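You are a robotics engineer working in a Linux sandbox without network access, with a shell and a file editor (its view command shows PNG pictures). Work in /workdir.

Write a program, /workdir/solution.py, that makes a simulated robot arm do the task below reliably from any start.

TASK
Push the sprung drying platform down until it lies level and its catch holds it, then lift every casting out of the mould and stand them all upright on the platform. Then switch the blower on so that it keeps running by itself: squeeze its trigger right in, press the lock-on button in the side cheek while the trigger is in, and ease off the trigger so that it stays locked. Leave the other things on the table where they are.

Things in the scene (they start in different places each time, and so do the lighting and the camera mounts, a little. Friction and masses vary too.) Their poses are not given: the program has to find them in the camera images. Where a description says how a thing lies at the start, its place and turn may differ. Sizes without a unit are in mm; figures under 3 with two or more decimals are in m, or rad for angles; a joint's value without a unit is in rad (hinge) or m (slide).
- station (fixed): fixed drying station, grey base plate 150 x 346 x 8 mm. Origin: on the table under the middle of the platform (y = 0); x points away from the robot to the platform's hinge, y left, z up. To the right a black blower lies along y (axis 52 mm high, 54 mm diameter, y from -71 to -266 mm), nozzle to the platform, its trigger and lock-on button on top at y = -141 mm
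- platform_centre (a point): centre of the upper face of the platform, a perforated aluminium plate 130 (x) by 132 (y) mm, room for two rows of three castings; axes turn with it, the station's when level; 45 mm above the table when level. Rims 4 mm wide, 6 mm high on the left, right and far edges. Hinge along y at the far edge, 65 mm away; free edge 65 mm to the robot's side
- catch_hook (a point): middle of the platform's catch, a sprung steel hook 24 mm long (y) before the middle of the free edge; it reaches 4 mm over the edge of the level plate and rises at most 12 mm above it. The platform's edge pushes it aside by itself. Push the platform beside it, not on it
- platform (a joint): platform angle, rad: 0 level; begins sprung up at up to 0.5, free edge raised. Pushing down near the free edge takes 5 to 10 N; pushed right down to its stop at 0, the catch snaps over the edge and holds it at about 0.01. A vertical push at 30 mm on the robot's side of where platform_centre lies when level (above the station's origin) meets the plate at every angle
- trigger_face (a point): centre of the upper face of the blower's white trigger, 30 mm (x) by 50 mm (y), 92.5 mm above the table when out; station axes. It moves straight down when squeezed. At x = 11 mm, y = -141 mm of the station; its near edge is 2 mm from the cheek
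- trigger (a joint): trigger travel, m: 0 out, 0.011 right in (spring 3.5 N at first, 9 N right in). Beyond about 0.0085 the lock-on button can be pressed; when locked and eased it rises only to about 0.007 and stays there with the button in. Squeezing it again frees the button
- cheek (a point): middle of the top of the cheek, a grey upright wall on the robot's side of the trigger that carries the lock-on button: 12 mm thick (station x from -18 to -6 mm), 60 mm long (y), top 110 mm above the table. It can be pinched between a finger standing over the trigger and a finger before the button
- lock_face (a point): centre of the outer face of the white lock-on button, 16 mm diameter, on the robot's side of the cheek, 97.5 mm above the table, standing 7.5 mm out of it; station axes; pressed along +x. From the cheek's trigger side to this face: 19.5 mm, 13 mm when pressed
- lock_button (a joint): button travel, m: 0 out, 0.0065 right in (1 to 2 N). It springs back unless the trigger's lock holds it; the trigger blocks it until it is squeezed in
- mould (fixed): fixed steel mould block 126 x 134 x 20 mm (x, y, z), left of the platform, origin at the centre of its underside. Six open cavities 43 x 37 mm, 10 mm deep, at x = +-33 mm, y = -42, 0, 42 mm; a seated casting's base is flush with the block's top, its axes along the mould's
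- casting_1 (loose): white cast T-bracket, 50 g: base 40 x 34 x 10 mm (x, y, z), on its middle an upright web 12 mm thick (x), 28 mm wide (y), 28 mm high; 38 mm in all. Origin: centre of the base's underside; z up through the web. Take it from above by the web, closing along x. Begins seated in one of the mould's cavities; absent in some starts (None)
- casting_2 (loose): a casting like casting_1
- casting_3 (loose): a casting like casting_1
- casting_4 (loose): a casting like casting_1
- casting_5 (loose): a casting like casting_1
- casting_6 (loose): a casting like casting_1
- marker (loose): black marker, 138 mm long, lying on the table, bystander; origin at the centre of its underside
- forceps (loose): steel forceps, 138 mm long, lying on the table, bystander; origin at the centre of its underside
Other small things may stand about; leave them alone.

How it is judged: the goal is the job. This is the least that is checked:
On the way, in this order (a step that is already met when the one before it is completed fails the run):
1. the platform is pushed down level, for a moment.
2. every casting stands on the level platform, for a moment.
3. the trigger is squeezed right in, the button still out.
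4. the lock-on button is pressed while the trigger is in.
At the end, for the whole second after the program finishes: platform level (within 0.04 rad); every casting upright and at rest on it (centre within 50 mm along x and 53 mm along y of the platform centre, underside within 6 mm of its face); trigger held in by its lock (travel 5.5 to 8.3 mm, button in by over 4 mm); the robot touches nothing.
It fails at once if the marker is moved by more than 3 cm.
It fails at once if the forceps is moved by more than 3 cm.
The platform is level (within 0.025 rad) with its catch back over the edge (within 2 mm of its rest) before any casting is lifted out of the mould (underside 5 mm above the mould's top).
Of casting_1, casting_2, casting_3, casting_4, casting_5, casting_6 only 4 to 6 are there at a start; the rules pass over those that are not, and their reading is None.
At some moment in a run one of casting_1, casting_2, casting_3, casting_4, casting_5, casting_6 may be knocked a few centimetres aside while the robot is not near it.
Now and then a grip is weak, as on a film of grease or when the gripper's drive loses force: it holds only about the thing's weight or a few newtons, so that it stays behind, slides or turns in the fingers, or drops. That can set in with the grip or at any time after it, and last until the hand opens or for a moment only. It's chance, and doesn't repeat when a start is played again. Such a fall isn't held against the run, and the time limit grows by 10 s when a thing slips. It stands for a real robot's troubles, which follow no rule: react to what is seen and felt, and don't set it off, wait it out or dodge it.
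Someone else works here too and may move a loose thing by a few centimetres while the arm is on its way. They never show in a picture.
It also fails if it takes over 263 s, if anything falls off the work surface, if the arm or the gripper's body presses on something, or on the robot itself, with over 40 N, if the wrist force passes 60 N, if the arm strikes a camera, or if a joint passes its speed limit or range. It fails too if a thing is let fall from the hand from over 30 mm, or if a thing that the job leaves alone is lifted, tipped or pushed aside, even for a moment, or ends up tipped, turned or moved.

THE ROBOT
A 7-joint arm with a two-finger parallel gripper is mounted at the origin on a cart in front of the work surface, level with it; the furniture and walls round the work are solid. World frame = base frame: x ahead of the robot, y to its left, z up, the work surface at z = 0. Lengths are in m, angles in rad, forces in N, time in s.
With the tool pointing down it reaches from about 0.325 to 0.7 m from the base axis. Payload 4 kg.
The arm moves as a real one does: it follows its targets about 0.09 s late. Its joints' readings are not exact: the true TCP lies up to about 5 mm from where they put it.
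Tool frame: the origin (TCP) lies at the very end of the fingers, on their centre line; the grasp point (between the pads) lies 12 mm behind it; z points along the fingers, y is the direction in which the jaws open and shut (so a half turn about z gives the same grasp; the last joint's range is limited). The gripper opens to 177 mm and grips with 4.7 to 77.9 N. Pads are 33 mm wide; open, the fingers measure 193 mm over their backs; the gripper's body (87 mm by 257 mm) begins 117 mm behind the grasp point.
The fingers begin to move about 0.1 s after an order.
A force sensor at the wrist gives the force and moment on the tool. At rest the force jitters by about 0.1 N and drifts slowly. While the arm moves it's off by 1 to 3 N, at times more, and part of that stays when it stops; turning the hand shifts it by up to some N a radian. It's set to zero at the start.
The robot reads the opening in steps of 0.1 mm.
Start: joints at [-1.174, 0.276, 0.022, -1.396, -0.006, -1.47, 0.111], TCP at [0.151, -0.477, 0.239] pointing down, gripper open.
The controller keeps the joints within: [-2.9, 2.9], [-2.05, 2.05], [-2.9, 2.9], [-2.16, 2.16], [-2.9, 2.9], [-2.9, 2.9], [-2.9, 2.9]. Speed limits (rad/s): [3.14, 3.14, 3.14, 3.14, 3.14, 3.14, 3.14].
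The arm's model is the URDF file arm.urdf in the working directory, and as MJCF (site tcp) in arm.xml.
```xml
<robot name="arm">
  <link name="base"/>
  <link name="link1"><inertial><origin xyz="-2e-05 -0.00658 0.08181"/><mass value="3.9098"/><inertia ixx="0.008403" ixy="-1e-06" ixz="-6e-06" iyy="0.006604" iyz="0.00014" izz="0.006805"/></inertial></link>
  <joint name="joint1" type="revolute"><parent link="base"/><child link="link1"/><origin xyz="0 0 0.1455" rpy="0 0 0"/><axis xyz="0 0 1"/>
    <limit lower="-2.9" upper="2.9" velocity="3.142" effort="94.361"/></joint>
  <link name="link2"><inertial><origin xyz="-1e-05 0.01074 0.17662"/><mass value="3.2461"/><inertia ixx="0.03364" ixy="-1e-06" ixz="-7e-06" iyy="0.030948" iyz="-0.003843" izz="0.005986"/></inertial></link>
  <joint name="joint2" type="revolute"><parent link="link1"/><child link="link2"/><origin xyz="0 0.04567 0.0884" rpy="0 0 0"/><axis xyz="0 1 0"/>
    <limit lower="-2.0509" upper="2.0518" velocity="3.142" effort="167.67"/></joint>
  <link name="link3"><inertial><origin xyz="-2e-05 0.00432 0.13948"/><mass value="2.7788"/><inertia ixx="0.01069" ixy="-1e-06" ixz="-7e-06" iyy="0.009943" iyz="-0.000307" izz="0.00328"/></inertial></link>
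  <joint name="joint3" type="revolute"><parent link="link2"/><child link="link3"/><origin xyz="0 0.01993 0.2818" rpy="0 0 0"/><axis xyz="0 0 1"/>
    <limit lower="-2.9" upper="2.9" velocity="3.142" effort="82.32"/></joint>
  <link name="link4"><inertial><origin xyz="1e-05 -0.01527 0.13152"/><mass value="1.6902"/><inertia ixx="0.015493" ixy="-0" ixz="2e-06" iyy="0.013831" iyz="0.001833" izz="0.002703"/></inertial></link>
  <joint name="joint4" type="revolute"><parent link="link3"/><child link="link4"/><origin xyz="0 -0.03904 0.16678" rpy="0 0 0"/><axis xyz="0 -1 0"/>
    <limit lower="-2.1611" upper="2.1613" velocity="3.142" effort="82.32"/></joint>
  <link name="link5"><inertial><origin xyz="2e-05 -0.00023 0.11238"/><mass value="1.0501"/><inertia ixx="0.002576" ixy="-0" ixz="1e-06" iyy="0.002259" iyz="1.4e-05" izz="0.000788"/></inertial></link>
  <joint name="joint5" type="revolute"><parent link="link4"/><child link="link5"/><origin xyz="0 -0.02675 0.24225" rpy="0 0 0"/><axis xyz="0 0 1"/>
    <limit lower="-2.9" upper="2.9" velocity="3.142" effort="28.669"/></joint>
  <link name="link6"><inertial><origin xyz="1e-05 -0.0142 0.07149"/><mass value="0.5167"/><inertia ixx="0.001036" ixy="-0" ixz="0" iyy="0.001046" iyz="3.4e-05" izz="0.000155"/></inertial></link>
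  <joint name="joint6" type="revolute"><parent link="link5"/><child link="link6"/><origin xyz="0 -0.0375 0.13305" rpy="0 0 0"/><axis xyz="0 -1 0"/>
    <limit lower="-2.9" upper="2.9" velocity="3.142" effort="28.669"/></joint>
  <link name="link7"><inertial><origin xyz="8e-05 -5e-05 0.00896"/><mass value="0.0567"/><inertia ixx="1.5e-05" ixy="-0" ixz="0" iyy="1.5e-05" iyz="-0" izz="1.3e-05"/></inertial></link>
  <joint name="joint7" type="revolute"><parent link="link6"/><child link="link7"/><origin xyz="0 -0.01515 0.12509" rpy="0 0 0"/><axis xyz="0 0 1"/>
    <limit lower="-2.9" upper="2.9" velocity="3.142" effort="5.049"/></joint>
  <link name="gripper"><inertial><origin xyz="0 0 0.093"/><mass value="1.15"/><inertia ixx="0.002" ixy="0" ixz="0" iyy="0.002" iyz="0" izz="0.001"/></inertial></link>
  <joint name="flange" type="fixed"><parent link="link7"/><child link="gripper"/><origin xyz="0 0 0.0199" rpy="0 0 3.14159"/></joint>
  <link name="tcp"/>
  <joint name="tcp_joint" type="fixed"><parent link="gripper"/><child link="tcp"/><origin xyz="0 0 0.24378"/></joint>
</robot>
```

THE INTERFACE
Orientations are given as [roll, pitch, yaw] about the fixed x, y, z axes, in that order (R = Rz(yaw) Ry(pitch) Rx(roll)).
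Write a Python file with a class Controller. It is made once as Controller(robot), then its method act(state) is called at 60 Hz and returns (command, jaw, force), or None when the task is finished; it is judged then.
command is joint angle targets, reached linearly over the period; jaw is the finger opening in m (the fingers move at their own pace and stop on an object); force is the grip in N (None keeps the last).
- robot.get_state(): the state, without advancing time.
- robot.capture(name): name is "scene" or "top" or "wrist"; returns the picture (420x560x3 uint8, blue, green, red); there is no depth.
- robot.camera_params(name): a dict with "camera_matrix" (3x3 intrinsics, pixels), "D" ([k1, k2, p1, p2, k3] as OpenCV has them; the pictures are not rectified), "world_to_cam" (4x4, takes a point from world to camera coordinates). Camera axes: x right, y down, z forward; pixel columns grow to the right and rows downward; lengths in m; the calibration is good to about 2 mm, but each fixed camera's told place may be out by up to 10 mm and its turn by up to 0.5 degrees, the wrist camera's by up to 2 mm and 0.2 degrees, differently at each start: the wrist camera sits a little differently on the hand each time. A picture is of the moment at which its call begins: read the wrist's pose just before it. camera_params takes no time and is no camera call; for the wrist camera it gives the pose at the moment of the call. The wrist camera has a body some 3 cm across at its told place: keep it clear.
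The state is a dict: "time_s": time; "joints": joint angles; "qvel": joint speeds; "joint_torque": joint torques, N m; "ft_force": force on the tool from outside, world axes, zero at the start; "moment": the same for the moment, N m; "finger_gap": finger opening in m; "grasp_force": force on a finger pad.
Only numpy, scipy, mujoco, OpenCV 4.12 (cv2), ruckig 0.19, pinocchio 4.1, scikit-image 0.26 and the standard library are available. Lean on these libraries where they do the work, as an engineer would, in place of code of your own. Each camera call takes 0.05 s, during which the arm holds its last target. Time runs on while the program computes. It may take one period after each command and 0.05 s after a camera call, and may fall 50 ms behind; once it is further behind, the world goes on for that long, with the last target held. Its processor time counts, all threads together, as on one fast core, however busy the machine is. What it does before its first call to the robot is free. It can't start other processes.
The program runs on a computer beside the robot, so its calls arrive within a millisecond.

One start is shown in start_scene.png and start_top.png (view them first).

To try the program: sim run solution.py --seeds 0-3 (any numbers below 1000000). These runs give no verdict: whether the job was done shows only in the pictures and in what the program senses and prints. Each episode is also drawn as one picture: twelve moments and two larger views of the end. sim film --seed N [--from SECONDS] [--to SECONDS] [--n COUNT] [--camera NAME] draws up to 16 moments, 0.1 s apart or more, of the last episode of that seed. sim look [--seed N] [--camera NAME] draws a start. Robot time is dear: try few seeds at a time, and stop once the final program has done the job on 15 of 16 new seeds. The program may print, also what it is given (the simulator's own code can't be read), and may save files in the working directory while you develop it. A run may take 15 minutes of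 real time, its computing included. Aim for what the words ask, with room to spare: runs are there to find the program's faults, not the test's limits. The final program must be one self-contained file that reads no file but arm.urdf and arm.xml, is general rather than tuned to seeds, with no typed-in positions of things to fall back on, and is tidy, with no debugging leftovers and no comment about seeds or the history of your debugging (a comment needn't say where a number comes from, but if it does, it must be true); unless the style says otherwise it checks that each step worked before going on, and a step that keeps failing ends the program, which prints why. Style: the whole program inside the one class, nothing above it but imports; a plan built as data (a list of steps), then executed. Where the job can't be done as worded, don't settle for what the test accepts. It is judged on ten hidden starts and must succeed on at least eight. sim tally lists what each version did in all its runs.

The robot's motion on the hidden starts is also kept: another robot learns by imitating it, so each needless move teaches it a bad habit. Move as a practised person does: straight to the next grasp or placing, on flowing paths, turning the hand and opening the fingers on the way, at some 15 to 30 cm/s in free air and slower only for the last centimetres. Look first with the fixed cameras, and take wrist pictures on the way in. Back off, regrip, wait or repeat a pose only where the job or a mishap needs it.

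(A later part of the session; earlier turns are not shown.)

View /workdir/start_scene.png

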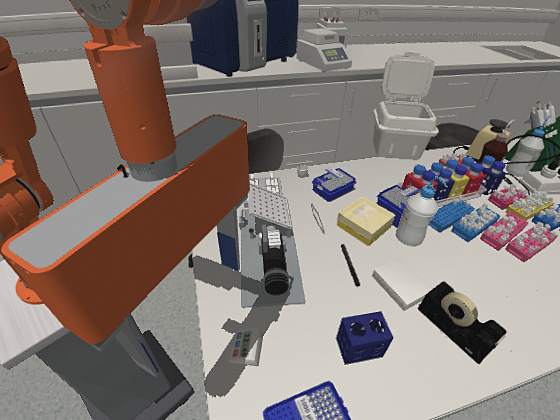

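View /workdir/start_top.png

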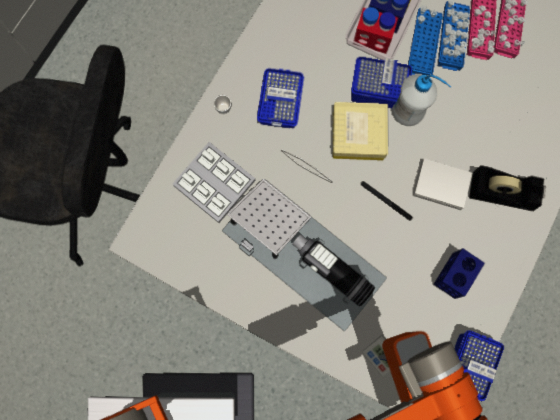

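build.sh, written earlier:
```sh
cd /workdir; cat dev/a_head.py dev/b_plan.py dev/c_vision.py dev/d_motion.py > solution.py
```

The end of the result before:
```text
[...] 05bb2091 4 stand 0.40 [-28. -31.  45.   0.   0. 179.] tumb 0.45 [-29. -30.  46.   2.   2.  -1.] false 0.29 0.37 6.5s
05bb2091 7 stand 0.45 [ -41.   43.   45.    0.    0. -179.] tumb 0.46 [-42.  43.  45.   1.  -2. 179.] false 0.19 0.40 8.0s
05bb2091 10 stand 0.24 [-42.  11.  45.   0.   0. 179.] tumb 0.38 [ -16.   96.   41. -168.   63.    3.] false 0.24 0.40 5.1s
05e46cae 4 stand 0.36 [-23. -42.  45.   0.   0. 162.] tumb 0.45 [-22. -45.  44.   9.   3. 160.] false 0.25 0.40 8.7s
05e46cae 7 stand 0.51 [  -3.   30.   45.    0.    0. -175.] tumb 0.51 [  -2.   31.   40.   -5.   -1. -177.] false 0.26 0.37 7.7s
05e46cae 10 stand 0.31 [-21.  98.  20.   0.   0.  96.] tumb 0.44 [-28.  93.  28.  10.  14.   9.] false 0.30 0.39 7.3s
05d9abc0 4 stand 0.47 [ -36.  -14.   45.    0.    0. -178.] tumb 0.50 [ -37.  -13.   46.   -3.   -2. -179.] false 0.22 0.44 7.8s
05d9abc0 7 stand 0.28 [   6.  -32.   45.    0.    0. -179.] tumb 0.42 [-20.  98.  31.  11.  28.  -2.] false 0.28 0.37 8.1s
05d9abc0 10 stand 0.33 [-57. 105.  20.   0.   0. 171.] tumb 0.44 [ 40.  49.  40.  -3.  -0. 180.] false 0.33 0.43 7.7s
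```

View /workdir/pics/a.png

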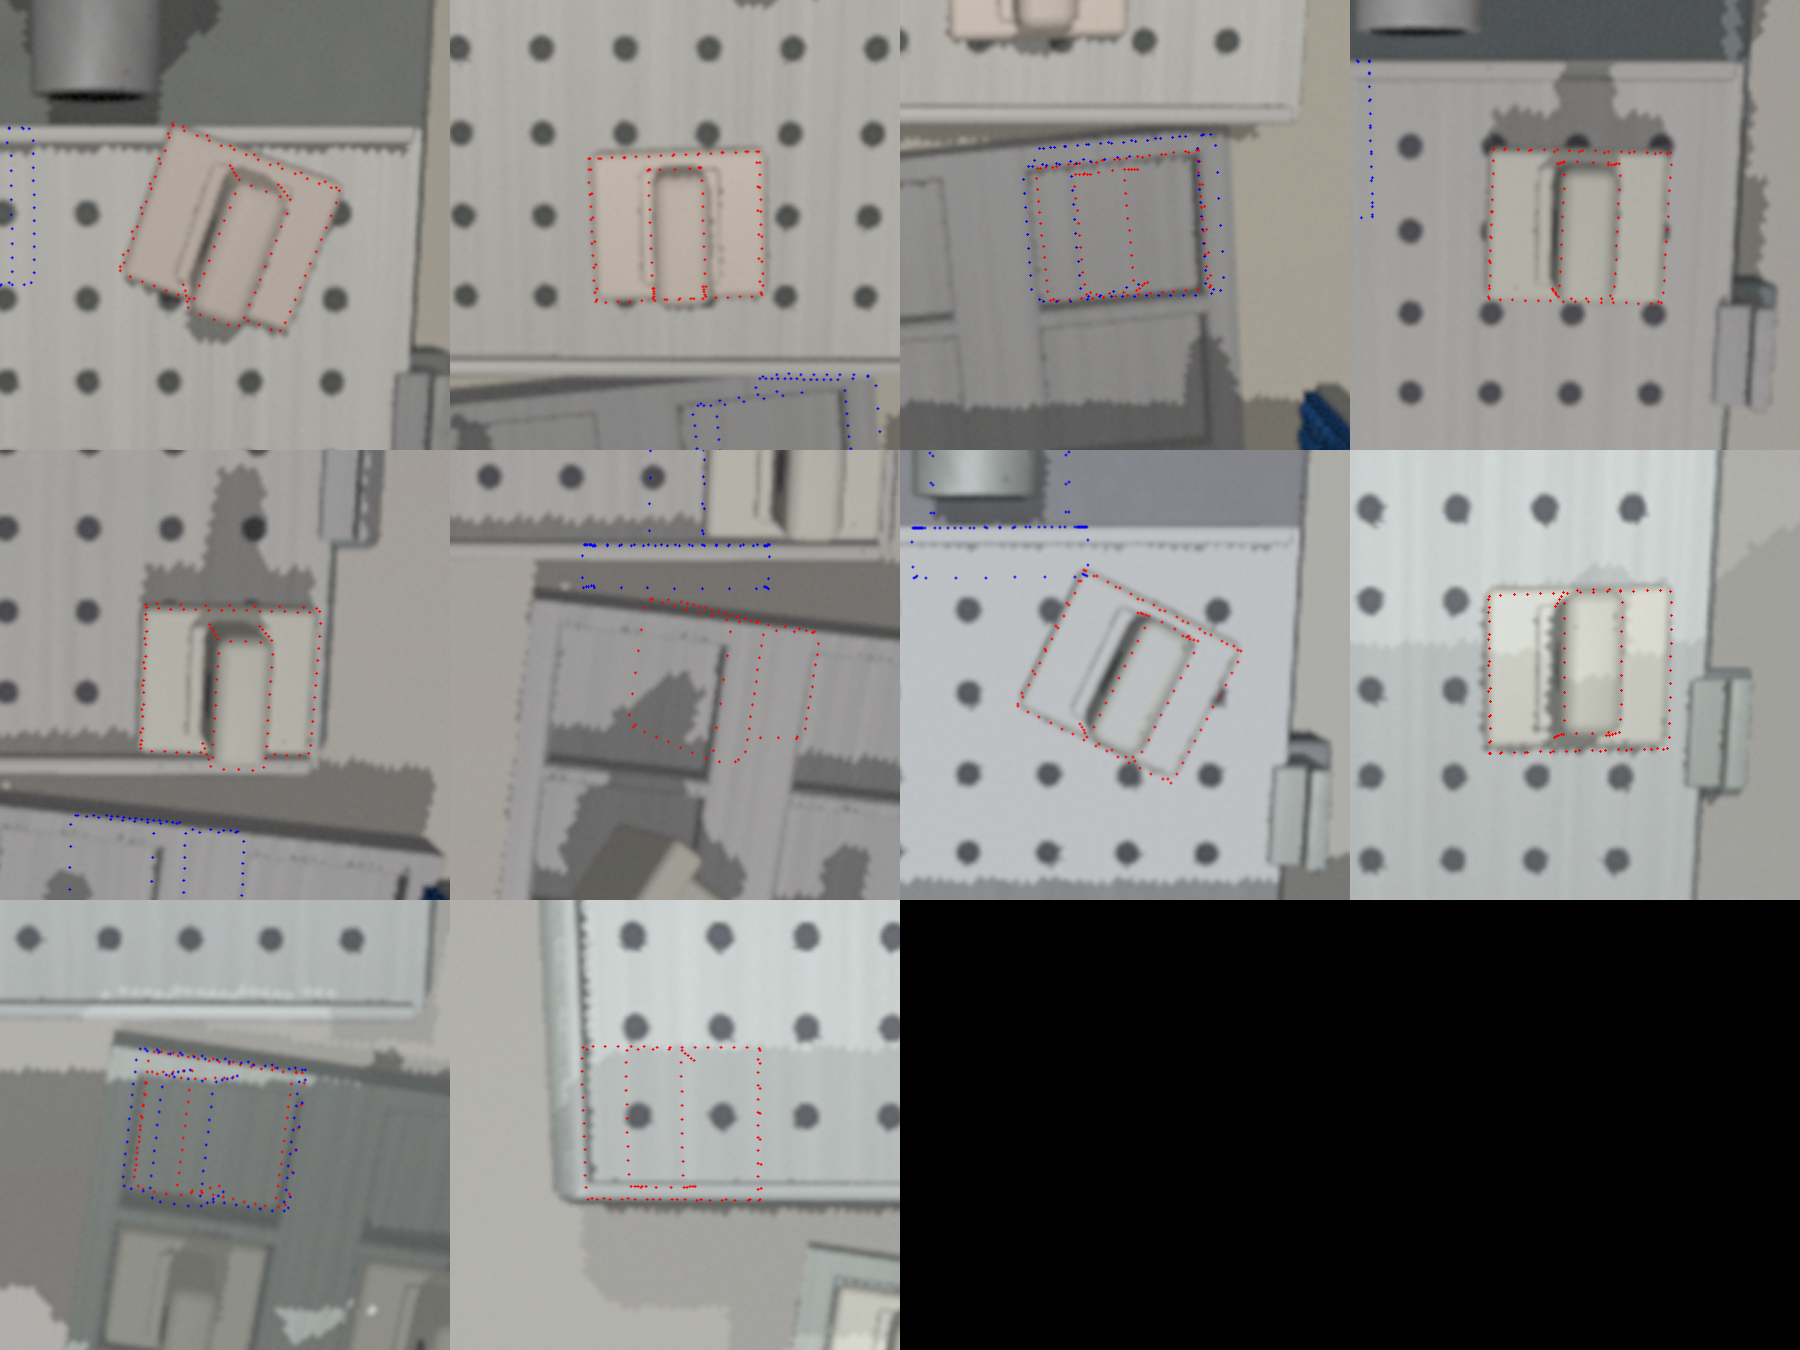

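```bash
cd /workdir; python dev/l.py 05ce5df3 10.9 12.6 1; sim film --seed 12 --from 10.5 --to 11.3 --n 6 --camera wrist
```

View /workdir/pics/film_28_12.png

```text
10.92 [14.7 99.2 46. ] [15.5 99.6 58.2] [-0.8 -0.4 -0.1] [0.044 0.    0.044]
10.93 [14.7 99.2 44. ] [15.4 99.5 56.1] [-0.8  0.2 -0.3] [0.044 0.    0.044]
10.95 [14.7 99.2 42. ] [15.4 99.5 54. ] [-1.   0.8  0.4] [0.044 0.    0.044]
10.97 [14.7 99.2 40. ] [15.3 99.5 52. ] [-0.9  1.1  2.1] [0.044  2.6045 0.044 ]
10.98 [14.7 99.2 40. ] [15.3 99.3 50.9] [-3.2  3.8 28. ] [ 0.044  15.3259  0.044 ]
picture: /workdir/pics/part_1_12.png
```

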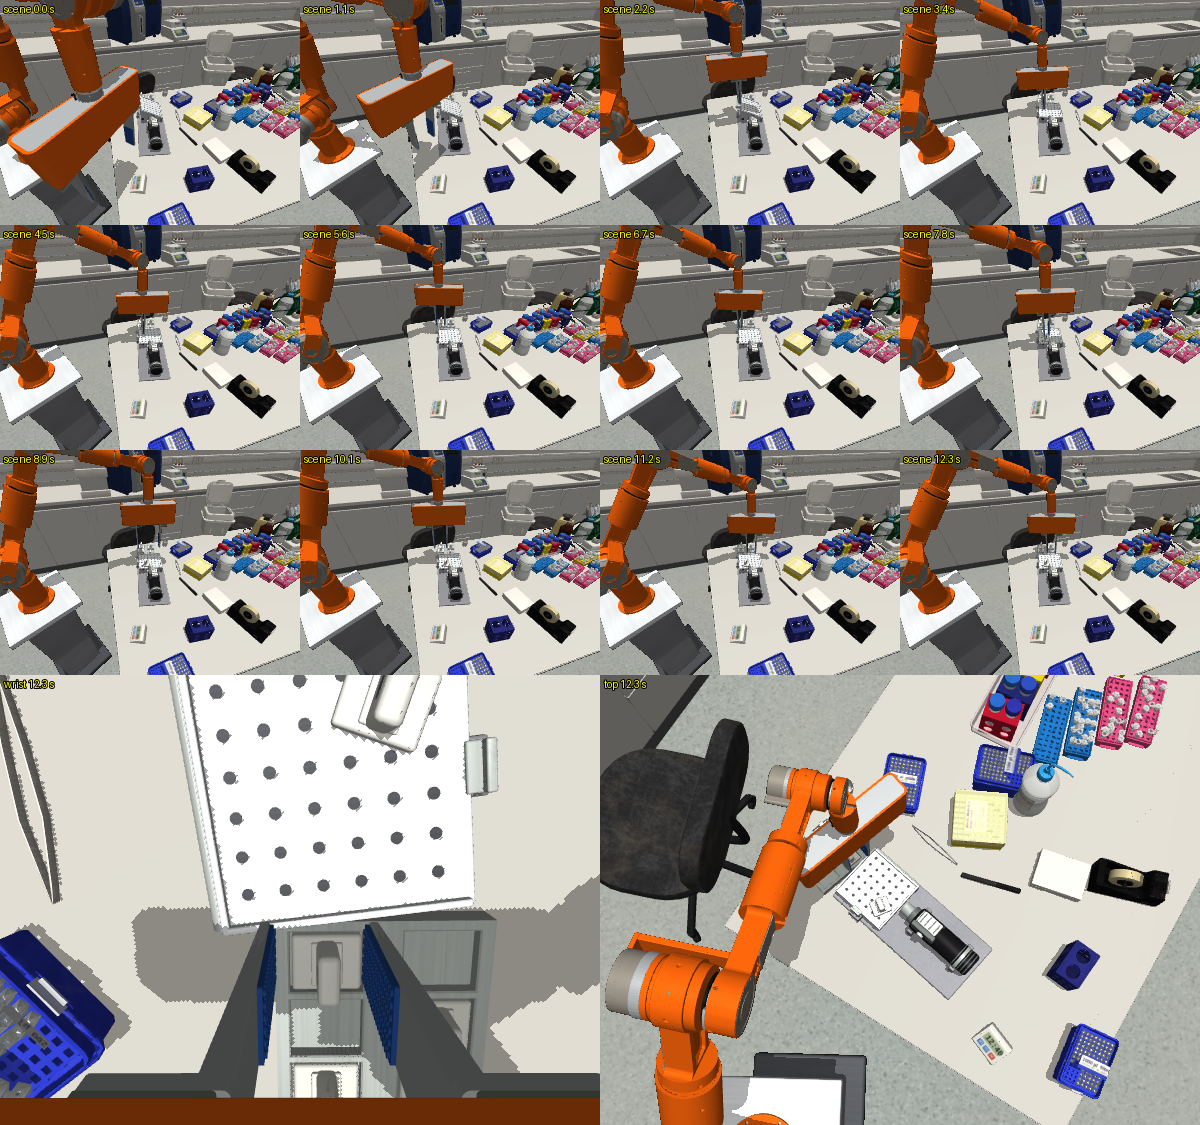

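```bash
cd /workdir; python - <<'E'
p='dev/c_vision.py';s=open(p).read()
a=s.index("        scale = cv2.dilate(xx");b=s.index("    def project")
s=s[:a]+'''        view.energy = cv2.dilate(xx + yy, np.ones((3, 3)))
        scale = view.energy + 0.008 ** 2
        view.sharp = cv2.merge([(xx - yy) / scale, 2 * xy / scale])
        view.soft = cv2.GaussianBlur(view.sharp, (0, 0), 1.5)
        return view

'''+s[b:]
a=s.index("    def search");b=s.index("    def taken")
s=s[:a]+'''    def unexplained(self, view, casting):
        """A copy of the view in which the edges of known things count for less, and so does
        the faint grain of the brushed metal, which runs along y."""
        def pixels(pose, points):
            return self.project(view, self.apply(pose, points)).round().astype(np.int32)

        known = np.zeros(view.clear.shape, np.uint8)
        rims = np.vstack([self.rectangle(0, 0, self.DECK_Z + z, 0.130 - inset, 0.132 - inset)
                          for z, inset in ((-0.003, 0), (0.006, 0), (0.006, 0.008), (0, 0.008))])
        foot = self.rectangle(0, 0, 0, 0.126, 0.134)
        for pose, edges in ((self.station, rims), (self.mould, np.r_[self.mould_edges, foot])):
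            ends = edges[:, None, :3] + edges[:, None, 3:6] * [[-0.003], [0.003]]
            cv2.polylines(known, list(pixels(pose, ends)), False, 1, 4)
        for pose, box in self.solids_of(self.others(casting)):
            cv2.fillConvexPoly(known, cv2.convexHull(pixels(pose, self.grid(*box.T))), 1)
        weight = 1 - self.KN * known
        for pose, z in ((self.station, self.DECK_Z), (self.mould, self.MOULD_Z)):
            corners = pixels(pose, self.grid((-0.064, 0.064), (-0.066, 0.066), [z]))
            face = cv2.fillConvexPoly(0 * known, cv2.convexHull(corners), 1)
            angle = 2 * np.arctan2(*(corners[1] - corners[0])[::-1])
            grain = (face > 0) & (view.sharp @ (np.cos(angle), np.sin(angle))
                                  < -0.8 * np.linalg.norm(view.sharp, axis=2))
            weight[grain] *= np.minimum(1, view.energy[grain] / self.GR ** 2)
        sharp = view.sharp * weight[..., None].astype(np.float32)
        return SimpleNamespace(**{**vars(view), "sharp": sharp, "soft": cv2.GaussianBlur(sharp, (0, 0), 1.5)})

    KN, GR = 0.5, 0.02

    def search(self, views, casting, attitudes, tiles):
        """Try a lost casting in the given attitudes, resting anywhere on a square of 9 cm tiles
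        round its last known place; the best tries are refined."""
        views = [self.unexplained(view, casting) for view in views]
        centre = casting.pose[:2, 3]
        heights, shifts = self.relief(centre), self.sweep(0.0435, 0.003)
        skin = np.r_[self.grid(np.linspace(-0.02, 0.02, 3), np.linspace(-0.017, 0.017, 5), [0]),
                     self.grid(*self.BASE.T)[1::2], self.grid(*self.WEB.T)[1::2]]
        offsets = 0.09 * (np.arange(tiles) - (tiles - 1) / 2)
        trials = []
        for attitude, offset in itertools.product(attitudes, self.grid(offsets, offsets)):
            pose = self.frame(*(centre + offset), 0.045) @ attitude @ self.frame(z=-0.015)
            points = self.apply(pose, skin)
            cells = (1000 * (points[:, :2] - centre) + 200).ravel() + np.tile(1000 * shifts[:, :2], len(skin))
            ground = self.sample(heights, cells.reshape(len(shifts), -1, 2))
            shifts[:, 2] = (ground - points[:, 2]).max(1)
            trials.append(self.best_shift(views[-1:], self.casting_edges[::2], pose, shifts, 13,
                                          own=(self.BASE, self.WEB), soft=True))
        standing = attitudes is self.standing
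        reach = (0.004, 0.004, 0, 0, 0, 0.12) if standing else (0.004, 0.004, 0.004, 0.14, 0.14, 0.14)
        for keep in ((12, 3) if standing else (150, 30, 8, 3)):
            trials = (t for t in self.ranked(trials) if not self.taken(t.pose, casting))
            trials = [self.fit_casting(views, casting, t.pose, reach, 4, 26)
                      for t in itertools.islice(trials, keep)]
        return self.ranked(trials)[0]

'''+s[b:]
open(p,'w').write(s)
E
sh dev/build.sh; cat > dev/m4.py <<'E'
from c import *
from solution import *
C=Controller(None)
for f in sorted(glob.glob('dev/k_*')):
    sh,L=load(f[6:14]);v=C.make_view(*sh[0][:4]);S,ti,n=C.fit_platform(v,C.guess_station(v),.03,np.linspace(0,.5,6));o=[]
    for i,r,tl in ((1,.03,[ti]),(2,.022,[0,.25,.5])):
        v=C.make_view(*sh[i][:4]);t=time.time();st,ti,n=C.fit_platform(v,S,r,tl);o+=[C.local(S,st[:3,3])[:2],round(ti,3),n,round(time.time()-t,3)];S=st
    print(f,*o)
E
OMP_NUM_THREADS=1 python dev/m4.py; sed -i "s/05ce5df3 //" dev/m5.py; OMP_NUM_THREADS=1 python dev/m5.py
```

View /workdir/pics/a.png

```text
dev/k_0505daba.pkl [-0.0035  0.0017] 0.499 33 0.014 [ 0.0002 -0.0003] 0.029 32 0.018
dev/k_052f36d5.pkl [-0.0042  0.0062] 0.494 33 0.013 [-0.0001 -0.0007] 0.044 32 0.015
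dev/k_0599920d.pkl [-0.0039  0.0083] 0.5 33 0.017 [ 0.0002 -0.0009] 0.035 32 0.022
dev/k_05a22430.pkl [0.0058 0.0077] 0.501 36 0.017 [0.0002 0.0001] 0.004 30 0.022
dev/k_05bb2091.pkl [0.0053 0.015 ] 0.506 34 0.018 [ 0.0007 -0.0017] 0.03 32 0.022
dev/k_05cb5950.pkl [-0.0011  0.004 ] 0.503 34 0.014 [0.0003 0.0001] 0.014 32 0.016
dev/k_05ce5df3.pkl [ 0.0024 -0.0017] 0.497 35 0.012 [-0.0003 -0.0003] 0.036 30 0.015
dev/k_05d9abc0.pkl [-0.0074 -0.0063] 0.499 34 0.012 [ 0.0001 -0.0001] 0.034 32 0.015
dev/k_05e46cae.pkl [0.002  0.0012] 0.501 33 0.012 [0.0004 0.0001] 0.006 32 0.015
05e46cae 4 stand 0.34 [-21. -43.  45.   0.   0. 161.] tumb 0.43 [-22. -45.  48.   9.   2. 163.] false 0.26 0.28 4.3s
05e46cae 7 stand 0.51 [  -3.   29.   45.    0.    0. -175.] tumb 0.53 [-4. 30. 48.  5.  1.  2.] false 0.18 0.28 3.9s
05e46cae 10 stand 0.23 [-20.  98.  20.   0.   0.  95.] tumb 0.42 [  39.  103.   34. -117.   68. -101.] false 0.23 0.29 4.1s
05bb2091 4 stand 0.40 [-28. -31.  45.   0.   0. 179.] tumb 0.45 [-27. -30.  46.  -3.   1. 180.] false 0.21 0.31 4.1s
05bb2091 7 stand 0.42 [ -41.   43.   45.    0.    0. -178.] tumb 0.43 [-43.  43.  46.   2.  -3. 179.] false 0.26 0.33 4.0s
05bb2091 10 stand 0.22 [-62. 150.  20.   0.   0.  82.] tumb 0.31 [-65. 170.  31. 171.  67.  73.] false 0.17 0.29 4.1s
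05d9abc0 4 stand 0.47 [ -36.  -14.   45.    0.    0. -178.] tumb 0.51 [-37. -13.  48.   2.   2.   1.] false 0.24 0.31 4.4s
05d9abc0 7 stand 0.22 [-11. 106.  10.   0.   0.  83.] tumb 0.35 [-78. 149.  11.  13.  -1. 173.] false 0.22 0.27 3.8s
05d9abc0 10 stand 0.38 [-13. 104.  20.   0.   0. 172.] tumb 0.42 [-15. 108.  12.   1.   0. 171.] false 0.22 0.27 4.1s
```

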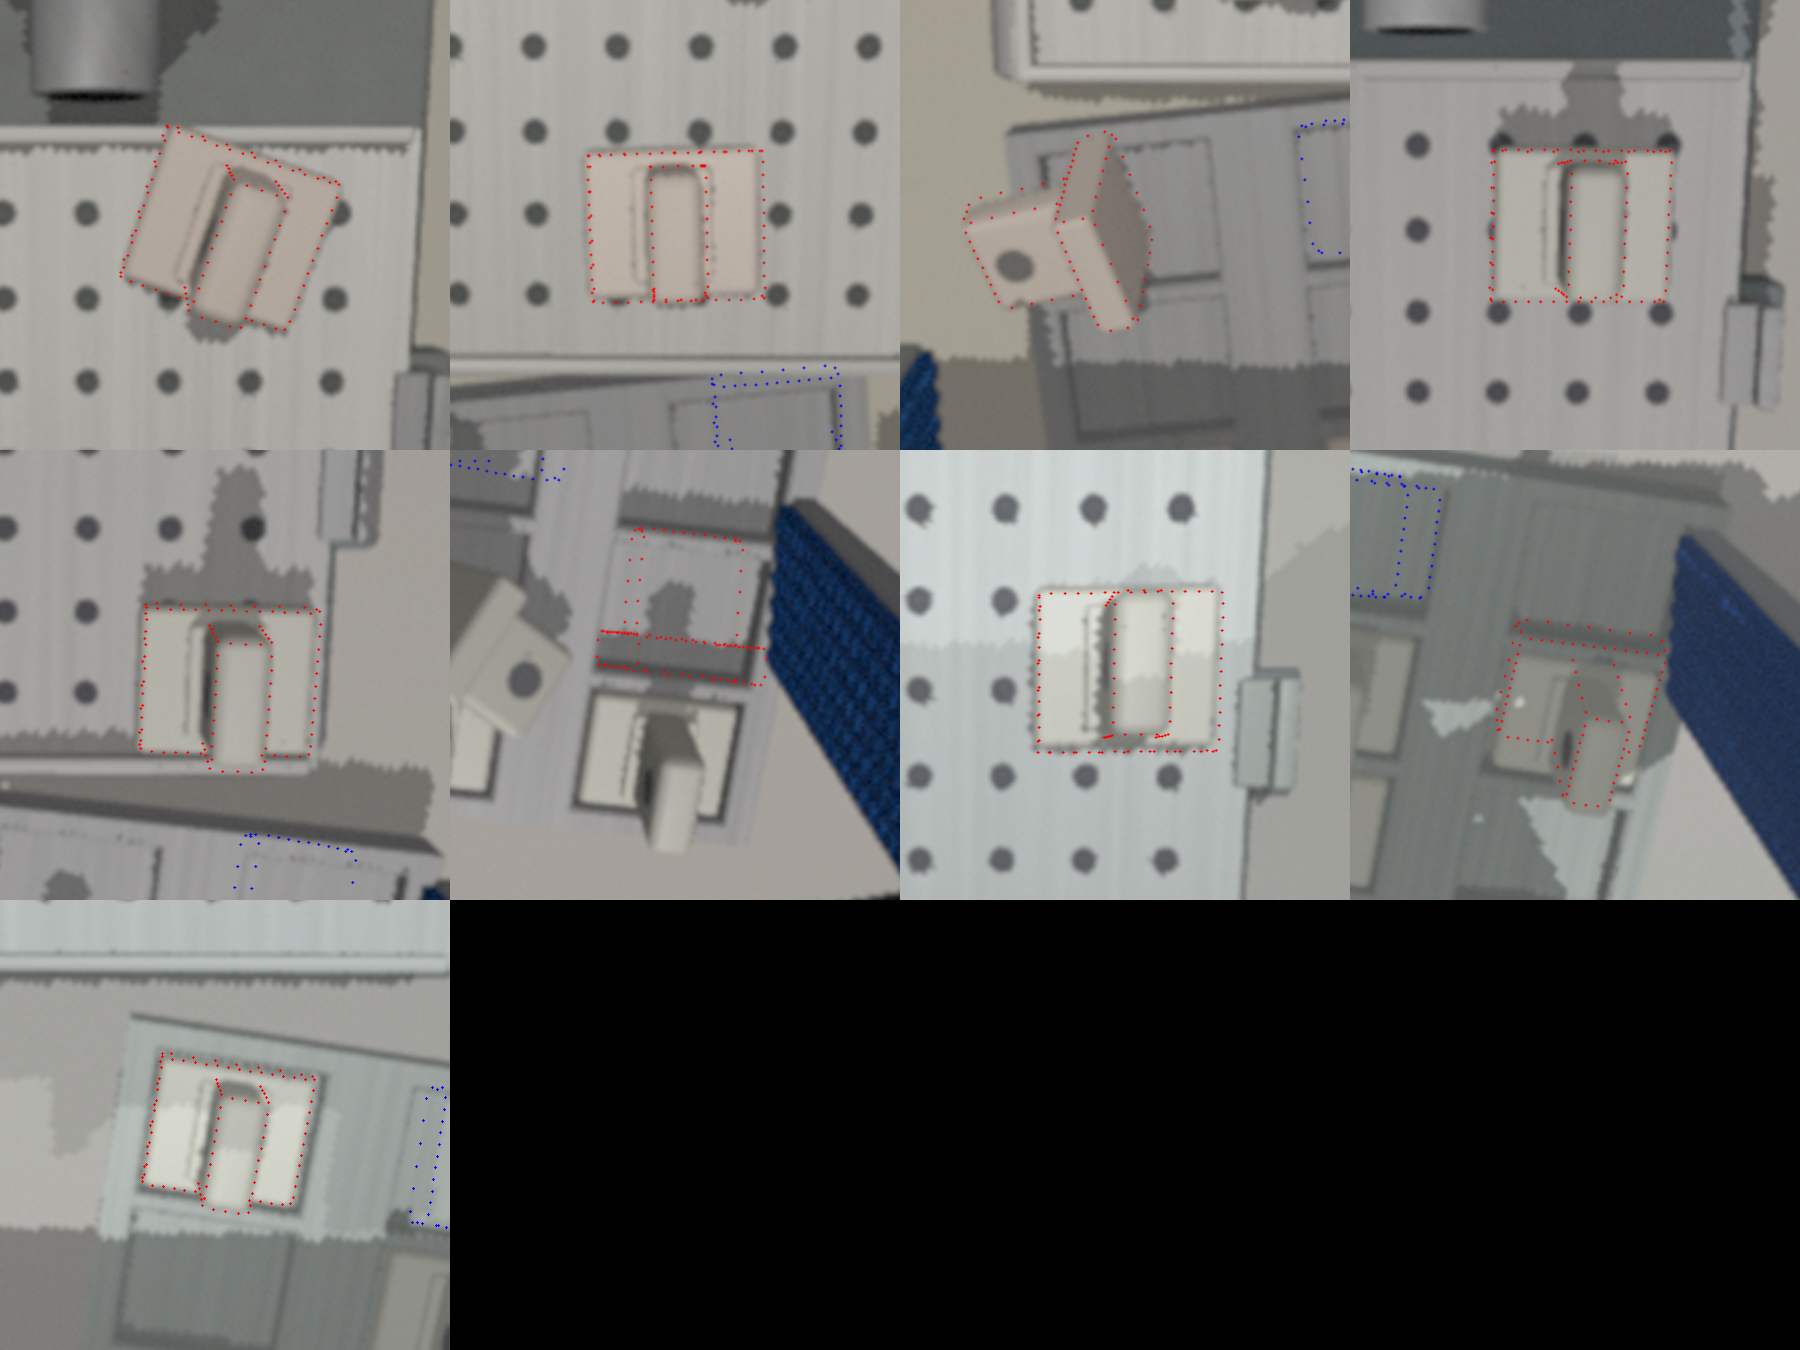

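```bash
cd /workdir; python - <<'E'
def rep(s,a,b):
    assert s.count(a)==1,(s.count(a),a); return s.replace(a,b)
def cut(s,a,b,new):
    i=s.index(a);j=s.index(b,i);return s[:i]+new+s[j:]
p='dev/c_vision.py';s=open(p).read()
s=rep(s,"    KN, GR = 0.5, 0.02\n\n","").replace("self.KN","0.5").replace("self.GR **","0.02 **")
s=rep(s,"""        scores = (totals.sum(1) / due.sum() + (totals / due).min(1)) / 2
""","""        telling = due >= min(12, due.max())
        scores = (totals.sum(1) / due.sum() + (totals / due)[:, telling].min(1)) / 2
""")
s=cut(s,"            if fit.counts.min() < 14","            moved =",'''            if fit.counts.min() < 14 and not (casting is closely and fit.counts.sum() > 40):
                continue
            if fit.score < self.SURE and not casting.seated:
                wider = self.fit_casting([view], casting, casting.pose, (0.014, 0.014, 0, 0, 0, 0.2), 4)
                if wider.score > max(self.SURE, fit.score + 0.08):
                    fit = wider
''')
s=rep(s,"    def relief(",'''    def reseat(self, view, casting):
        """Look for a lost casting in the empty cavities."""
        seats = [self.mould @ self.frame(x, y, self.SEAT_Z) for x, y in self.CAVITIES]
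        for seat in (seat for seat in seats if not self.taken(seat, casting)):
            if self.fit_casting([view], casting, seat, (0.002, 0.002, 0, 0, 0, 0.04), 3, 26).score > self.SURE:
                casting.pose, casting.seated, casting.lost = seat, True, False
                return

    def relief(''')
s=rep(s,'''    def taken(''','''    def button_shows(self, view, blower):
        """Whether the white button stands out of the cheek: brighter than either side of it."""
        patch = self.grid((-0.0235, -0.022), (-0.0015, 0, 0.0015), [0.1])
        points = self.apply(blower, [patch + (0, y, 0) for y in (-0.012, -0.004, 0.004, 0.012)])
        grey = self.sample(view.grey, self.project(view, points)).mean(1)
        return min(grey[1] - grey[0], grey[2] - grey[3]) > 0.1

    def sight_blower(self, view):
        """The station's frame moved along y to the trigger, fitted to trigger and cheek."""
        edges = np.r_[self.rectangle(0.011, 0, self.TRIGGER_Z - 0.003, 0.030, 0.050),
                      self.rectangle(-0.012, 0, self.CHEEK_Z - 0.001, 0.012, 0.060)]
        fit = self.fit([view], edges, self.station @ self.frame(y=self.TRIGGER_Y),
                       (0.004, 0.004, 0, 0, 0, 0))
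        self.require(fit.score > self.SEEN, "the trigger is not in the wrist picture")
        return fit.pose

    def taken(''')
open(p,'w').write(s)

p='dev/a_head.py';s=open(p).read()
s=rep(s,"    SEEN, SURE = 0.28, 0.38    # edge scores: enough where a thing is expected, enough anywhere\n",
"    # Edge scores: enough where a thing is expected, enough in a search, beyond doubt.\n    SEEN, FOUND, SURE = 0.27, 0.34, 0.41\n")
open(p,'w').write(s)

p='dev/b_plan.py';s=open(p).read()
s=rep(s,"self.sight_platform(0.006, np.linspace(0, 0.5, 6))","self.sight_platform(0.022, (0, 0.25, 0.5))").replace("abs(self.tilt) < 0.06","abs(self.tilt) < 0.12")
s=rep(s,"mould.score > self.SURE","mould.score > self.FOUND")
s=cut(s,"        tool = casting.pose @ grip.pose\n        self.jaw","    def carry",'''        self.jaw = grip.opening
        for _ in range(3):
            if (yield from self.take_hold(casting, grip)):
                return
            print(f"{self.state['time_s']:.1f} s: the grip is weak, gripping again")
        raise self.StepFailed("the grip stays weak")

    def take_hold(self, casting, grip):
        """Close on a casting and start to lift it. If the grip gives way before the casting has
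        left its support, let go and return False."""
        def weak():
            return self.state["grasp_force"] < 0.4 * self.GRIP_FORCE

        tool, rest = casting.pose @ grip.pose, self.upward_force()
        blocked = yield from self.feel(tool, self.NEAR if casting.seated else self.NEAR / 2, rest + 8, 0.001)
        if not blocked or np.linalg.norm(self.hand()[:3, 3] - tool[:3, 3]) < 0.006:
            yield from self.set_jaw(0.0, self.GRIP_FORCE)
        if abs(self.state["finger_gap"] - grip.width) > 0.003:
            yield from self.set_jaw(grip.opening, self.GRIP_FORCE)
            casting.lost, casting.seated = True, False
            raise self.StepFailed("the fingers did not close on the casting")
        if (yield from self.move(self.frame(z=0.014) @ tool, self.NEAR, 0.006, weak)):
            yield from self.feel(tool, self.NEAR, rest + 8)
            yield from self.set_jaw(grip.width + 0.008, self.GRIP_FORCE)
            return False
        casting.seated = False
        self.held = SimpleNamespace(casting=casting, grip=grip)
        return True

''')
s=s.replace("self.held.width - 0.004","self.held.grip.width - 0.008").replace("np.linalg.inv(grip), True","np.linalg.inv(grip.pose), True")
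s=rep(s,"""            return self.at_height(tool, self.TRAVEL_Z + 0.011 + 0.03 * np.sin(self.lean(tool)))

        casting = self.held.casting
""","""            return self.at_height(tool, self.TRAVEL_Z + (0.04 if grip.slant else 0.011))

        casting, grip = self.held.casting, self.held.grip
""")
s=cut(s,"        def claim(","    def lock_blower",'''        while any(c.lost for c in self.castings):
            casting = next(c for c in self.castings if c.lost)
            if view:
                yield from self.follow()
                self.find_standing(view, casting)
            views = []
            x, y, _ = self.local(self.station, casting.pose[:3, 3])
            for aside, back in ((0.025, 0.06), (-0.045, 0.09)):
                if casting.lost:
                    yield from self.rise(self.TRAVEL_Z, 0.005)
                    if not self.held:
                        self.jaw = 0.13
                    yield from self.move(self.down(self.station, x + aside, y + back, 0.135), self.FAST)
                    yield from self.wait(0.15)
                    view = self.look("wrist")
                    views.append(view)
                    self.track(view)
                    self.find_standing(view, casting)
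            for order in (views, views[::-1]):
                if casting.lost:
                    fit = self.search(order, casting, self.tumbled, 3)
                    if fit.score > self.FOUND:
                        reach = (0.002, 0.002, 0.002, 0.06, 0.06, 0.06)
                        casting.pose = self.fit_casting(views, casting, fit.pose, reach, 4).pose
                        casting.lost = False
            self.require(not casting.lost, "a casting is nowhere to be seen")

    def find_standing(self, view, casting):
        self.reseat(view, casting)
        if casting.lost:
            fit = self.search([view], casting, self.standing, 2)
            if fit.score > self.SURE:
                casting.pose, casting.lost = fit.pose, False

''')
s=cut(s,"        edges = np.r_[self.rectangle(0.011","\n        rest = self.upward_force()\n        yield from self.feel(astride",'''        blower = self.sight_blower(self.look("wrist"))
''')
s=cut(s,"        gap = self.state[\"finger_gap\"]\n        pressed","    # -------",'''        pressed = abs(self.state["finger_gap"] - self.PINCH_GAP) < 0.0015
        # A hair's breadth of play lets the pads slide up the cheek while the button stays in.
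        self.jaw = self.PINCH_GAP + 0.0005 if pressed else opening
        eased_z = self.hand()[2, 3] + 0.005
        yield from self.move(astride(z + 0.016), self.CREEP, stop=lambda: self.hand()[2, 3] > eased_z)
        yield from self.set_jaw(opening, 20.0)
        self.require(pressed, "the lock-on button did not go in")

        yield from self.rise(clear_z, 0.015)
        self.jaw = 0.11
        yield from self.move(self.down(blower, 0, 0.05, 0.17), self.FAST)
        view = self.look("wrist")
        self.track(view)
        self.require(not self.button_shows(view, self.sight_blower(view)), "the button came out again")
        self.locked = True

''')
s=cut(s,"    def make_grips","    def choose_grip",'''    def make_grips(self):
        """Ways to hold a casting, as tool poses in its frame. The web from above costs nothing;
        slanting holds on the web, or on the sides of the base, are for one that has fallen."""
        holds = [(turn, slant, 0.017 + 0.012 * abs(np.sin(slant)), 0.012, 0.0) for turn in (0.5, 1.5)
                 for slant in np.radians(np.arange(-90, 91, 15))]
        holds += [(turn, slant, 0.014, 0.034, 0.5) for turn in (0, 1)
                  for slant in np.radians((-90, -75, -60, 60, 75, 90))]
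        return [SimpleNamespace(pose=self.frame(0, 0, z, turn * np.pi, slant, np.pi) @ self.frame(z=-short),
                                width=width, slant=slant, cost=cost + slant ** 2 + 60 * short)
                for turn, slant, z, width, cost in holds for short in (0, 0.004, 0.008)]

''')
s=rep(s,"""            opening = self.opening_for(casting, casting.pose, grip.pose, grip.width)
            if opening and self.spot_for(casting, grip.pose, grip.width, 8):
                return SimpleNamespace(pose=grip.pose, width=grip.width, opening=opening)
""","""            opening = self.opening_for(casting, casting.pose @ grip.pose, grip.width)
            if opening and self.spot_for(casting, grip):
                return SimpleNamespace(**vars(grip), opening=opening)
""")
s=rep(s,"self.held.grip, self.held.width, None)","self.held.grip)")
s=cut(s,"    def spot_for","        if self.lean(tool) > self.MAX",'''    def spot_for(self, casting, grip):
        """The first destination that the hand can serve with this grip. Where it cannot lean far
        enough, it sets the casting on an edge of its base, from which it settles upright."""
        usual = self.down(self.station, 0, 0, 0)[:3, 0]
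        ahead = np.sign(grip.pose[:2, 2].round(6))
        edge = self.frame(*ahead * self.BASE[1, :2])
        tip = max(0.0, abs(grip.slant) - np.pi / 3)
        tipping = edge @ self.frame(pitch=tip * ahead[0], roll=-tip * ahead[1]) @ np.linalg.inv(edge)
        for place in itertools.islice(self.destinations(casting), 24):
            turns = [place @ self.frame(yaw=n * np.pi / 2) for n in range(0, 4, 1 if grip.slant else 2)]
            for pose in sorted(turns, key=lambda p: -(p @ grip.pose)[:3, 0] @ usual):
                if self.room_at(pose, casting, 0.001) and self.room_at(pose @ tipping, casting, 0):
                    tool = pose @ tipping @ grip.pose
                    opening = self.opening_for(casting, tool, grip.width)
                    if opening:
                        return SimpleNamespace(pose=pose, tool=tool, opening=opening)
        return None

    def opening_for(self, casting, tool, width):
        """How far the fingers can open round a casting; None if the hand cannot be at this pose."""
''')
s=rep(s,"""        column = self.grid(np.linspace(-x, x, 12), np.linspace(-y, y, 12), (0.005, 0.018, 0.03))
        return not self.collides(self.apply(pose, column)""","""        slab = self.grid(np.linspace(-x, x, 12), np.linspace(-y, y, 12), [0.005])
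        body = np.r_[slab, slab * (0.5, 0.9, 4), slab * (0.4, 0.9, 7.6)]
        return not self.collides(self.apply(pose, body)""")
open(p,'w').write(s)
E
sh dev/build.sh
cat > dev/t3.py <<'E'
class Controller(Rec):
    n=0
    def carry(s,pose,speed,blend):
        if blend==.010:
            s.n+=1
            if s.n==2+int(s.tag,16)%3:
                s.go(pose,speed); yield from s.follow(s.strokes[-1].length*(.93-int(s.tag,16)%7*.04)); s.jaw=.018
                yield from s.wait(.2); s.jaw=0; print('DROP',s.state['time_s'])
                for _ in range(60):
                    yield from s.check_hold(); yield
        yield from super().carry(pose,speed,blend)
    def choose_grip(s,c):
        g=super().choose_grip(c)
        if not c.seated: print('  grip',s.desc(c.pose),g.width,round(g.slant,2),g.opening,round(s.lean(c.pose@g.pose),2))
        return g
E
cat solution.py dev/rec.py dev/t3.py > dev/p4.py; sim run dev/p4.py --seeds 10-13
```

```text
seed 10: ran (8.62 s, 0.23 s of it while the program computed)
  peaks (forces smoothed over 0.04 s; joint_speed as a share of its limit): {'wrist_N': 22.19, 'joint_speed': 0.39}
  printed:
    tag 05e46cae
    Traceback (most recent call last):
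      File "/workdir/dev/p4.py", line 1020, in act
        try: r=super().act(st)
               ~~~~~~~~~~~^^^^
      File "/workdir/dev/p4.py", line 87, in act
        if next(self.runner, "finished") == "finished":
           ~~~~^^^^^^^^^^^^^^^^^^^^^^^^^
      File "/workdir/dev/p4.py", line 111, in execute
        yield from action()
      File "/workdir/dev/p4.py", line 177, in transfer
        yield from self.place()
      File "/workdir/dev/p4.py", line 257, in place
        view = self.look("wrist")
      File "/workdir/dev/p4.py", line 487, in look
        return self.make_view(camera, params, self.robot.capture(camera), state)
               ~~~~~~~~~~~~~~^^^^^^^^^^^^^^^^^^^^^^^^^^^^^^^^^^^^^^^^^^^^^^^^^^^
      File "/workdir/dev/p4.py", line 1010, in make_view
        return super().make_view(camera,params,image,state)
               ~~~~~~~~~~~~~~~~~^^^^^^^^^^^^^^^^^^^^^^^^^^^
      File "/workdir/dev/p4.py", line 503, in make_view
        parts += [self.local(self.held.grip, self.grid(*(box + [[-0.003], [0.003]]).T))
                  ~~~~~~~~~~^^^^^^^^^^^^^^^^^^^^^^^^^^^^^^^^^^^^^^^^^^^^^^^^^^^^^^^^^^^
      File "/workdir/dev/p4.py", line 970, in local
        return (np.asarray(points) - pose[:3, 3]) @ pose[:3, :3]
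                                     ~~~~^^^^^^^
    TypeError: 'types.SimpleNamespace' object is not subscriptable
    
    scores [0.402 0.425 0.517 0.591] dz 0.0004
    [-27.  98.   6.] [ 38. 104.   6.] [ 34. 146.   6.] [-36. 181.   6.] [ 30. 188.   6.]
seed 11: ran (9.57 s, 0.25 s of it while the program computed)
  peaks (forces smoothed over 0.04 s; joint_speed as a share of its limit): {'wrist_N': 22.92, 'joint_speed': 0.41}
  printed:
    tag 05bb2091
    6.6 s: the grip is weak, gripping again
    Traceback (most recent call last):
      File "/workdir/dev/p4.py", line 1020, in act
        try: r=super().act(st)
               ~~~~~~~~~~~^^^^
      File "/workdir/dev/p4.py", line 87, in act
        if next(self.runner, "finished") == "finished":
           ~~~~^^^^^^^^^^^^^^^^^^^^^^^^^
      File "/workdir/dev/p4.py", line 111, in execute
        yield from action()
      File "/workdir/dev/p4.py", line 177, in transfer
        yield from self.place()
      File "/workdir/dev/p4.py", line 257, in place
        view = self.look("wrist")
      File "/workdir/dev/p4.py", line 487, in look
        return self.make_view(camera, params, self.robot.capture(camera), state)
               ~~~~~~~~~~~~~~^^^^^^^^^^^^^^^^^^^^^^^^^^^^^^^^^^^^^^^^^^^^^^^^^^^
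      File "/workdir/dev/p4.py", line 1010, in make_view
        return super().make_view(camera,params,image,state)
               ~~~~~~~~~~~~~~~~~^^^^^^^^^^^^^^^^^^^^^^^^^^^
      File "/workdir/dev/p4.py", line 503, in make_view
        parts += [self.local(self.held.grip, self.grid(*(box + [[-0.003], [0.003]]).T))
                  ~~~~~~~~~~^^^^^^^^^^^^^^^^^^^^^^^^^^^^^^^^^^^^^^^^^^^^^^^^^^^^^^^^^^^
      File "/workdir/dev/p4.py", line 970, in local
        return (np.asarray(points) - pose[:3, 3]) @ pose[:3, :3]
                                     ~~~~^^^^^^^
    TypeError: 'types.SimpleNamespace' object is not subscriptable
    
    scores [0.439 0.442 0.454 0.469] dz 0.0004
    [-73. 118.  -7.] [-68. 159.  -7.] [ -3. 152.  -7.] [-63. 201.  -7.] [  2. 193.  -7.]
seed 12: ran (8.8 s, 0.23 s of it while the program computed)
  peaks (forces smoothed over 0.04 s; joint_speed as a share of its limit): {'wrist_N': 22.02, 'joint_speed': 0.38}
  printed:
    tag 05ce5df3
    Traceback (most recent call last):
      File "/workdir/dev/p4.py", line 1020, in act
        try: r=super().act(st)
               ~~~~~~~~~~~^^^^
      File "/workdir/dev/p4.py", line 87, in act
        if next(self.runner, "finished") == "finished":
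           ~~~~^^^^^^^^^^^^^^^^^^^^^^^^^
      File "/workdir/dev/p4.py", line 111, in execute
        yield from action()
      File "/workdir/dev/p4.py", line 177, in transfer
        yield from self.place()
      File "/workdir/dev/p4.py", line 257, in place
        view = self.look("wrist")
      File "/workdir/dev/p4.py", line 487, in look
        return self.make_view(camera, params, self.robot.capture(camera), state)
               ~~~~~~~~~~~~~~^^^^^^^^^^^^^^^^^^^^^^^^^^^^^^^^^^^^^^^^^^^^^^^^^^^
      File "/workdir/dev/p4.py", line 1010, in make_view
        return super().make_view(camera,params,image,state)
               ~~~~~~~~~~~~~~~~~^^^^^^^^^^^^^^^^^^^^^^^^^^^
      File "/workdir/dev/p4.py", line 503, in make_view
        parts += [self.local(self.held.grip, self.grid(*(box + [[-0.003], [0.003]]).T))
                  ~~~~~~~~~~^^^^^^^^^^^^^^^^^^^^^^^^^^^^^^^^^^^^^^^^^^^^^^^^^^^^^^^^^^^
      File "/workdir/dev/p4.py", line 970, in local
        return (np.asarray(points) - pose[:3, 3]) @ pose[:3, :3]
                                     ~~~~^^^^^^^
    TypeError: 'types.SimpleNamespace' object is not subscriptable
    
    scores [0.428 0.445 0.509 0.52 ] dz 0.0008
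    [-52. 108.  -7.] [ 14. 100.  -7.] [-47. 149.  -7.] [-42. 191.  -7.] [ 24. 183.  -7.]
seed 13: ran (8.67 s, 0.26 s of it while the program computed)
  peaks (forces smoothed over 0.04 s; joint_speed as a share of its limit): {'wrist_N': 21.4, 'joint_speed': 0.38}
  printed:
    tag 05d9abc0
    Traceback (most recent call last):
      File "/workdir/dev/p4.py", line 1020, in act
        try: r=super().act(st)
               ~~~~~~~~~~~^^^^
      File "/workdir/dev/p4.py", line 87, in act
        if next(self.runner, "finished") == "finished":
           ~~~~^^^^^^^^^^^^^^^^^^^^^^^^^
      File "/workdir/dev/p4.py", line 111, in execute
        yield from action()
      File "/workdir/dev/p4.py", line 177, in transfer
        yield from self.place()
      File "/workdir/dev/p4.py", line 257, in place
        view = self.look("wrist")
      File "/workdir/dev/p4.py", line 487, in look
        return self.make_view(camera, params, self.robot.capture(camera), state)
               ~~~~~~~~~~~~~~^^^^^^^^^^^^^^^^^^^^^^^^^^^^^^^^^^^^^^^^^^^^^^^^^^^
      File "/workdir/dev/p4.py", line 1010, in make_view
        return super().make_view(camera,params,image,state)
               ~~~~~~~~~~~~~~~~~^^^^^^^^^^^^^^^^^^^^^^^^^^^
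      File "/workdir/dev/p4.py", line 503, in make_view
        parts += [self.local(self.held.grip, self.grid(*(box + [[-0.003], [0.003]]).T))
                  ~~~~~~~~~~^^^^^^^^^^^^^^^^^^^^^^^^^^^^^^^^^^^^^^^^^^^^^^^^^^^^^^^^^^^
      File "/workdir/dev/p4.py", line 970, in local
        return (np.asarray(points) - pose[:3, 3]) @ pose[:3, :3]
                                     ~~~~^^^^^^^
    TypeError: 'types.SimpleNamespace' object is not subscriptable
    
    scores [0.546 0.549 0.56  0.573] dz 0.0008
    [-17. 109.  -8.] [-76. 160.  -8.] [-11. 151.  -8.] [ -5. 193.  -8.]
seed 10 drawn, picture: /workdir/pics/film_32_10.png
seed 11 drawn, picture: /workdir/pics/film_32_11.png
seed 12 drawn, picture: /workdir/pics/film_32_12.png
seed 13 drawn, picture: /workdir/pics/film_32_13.png
4 run
```

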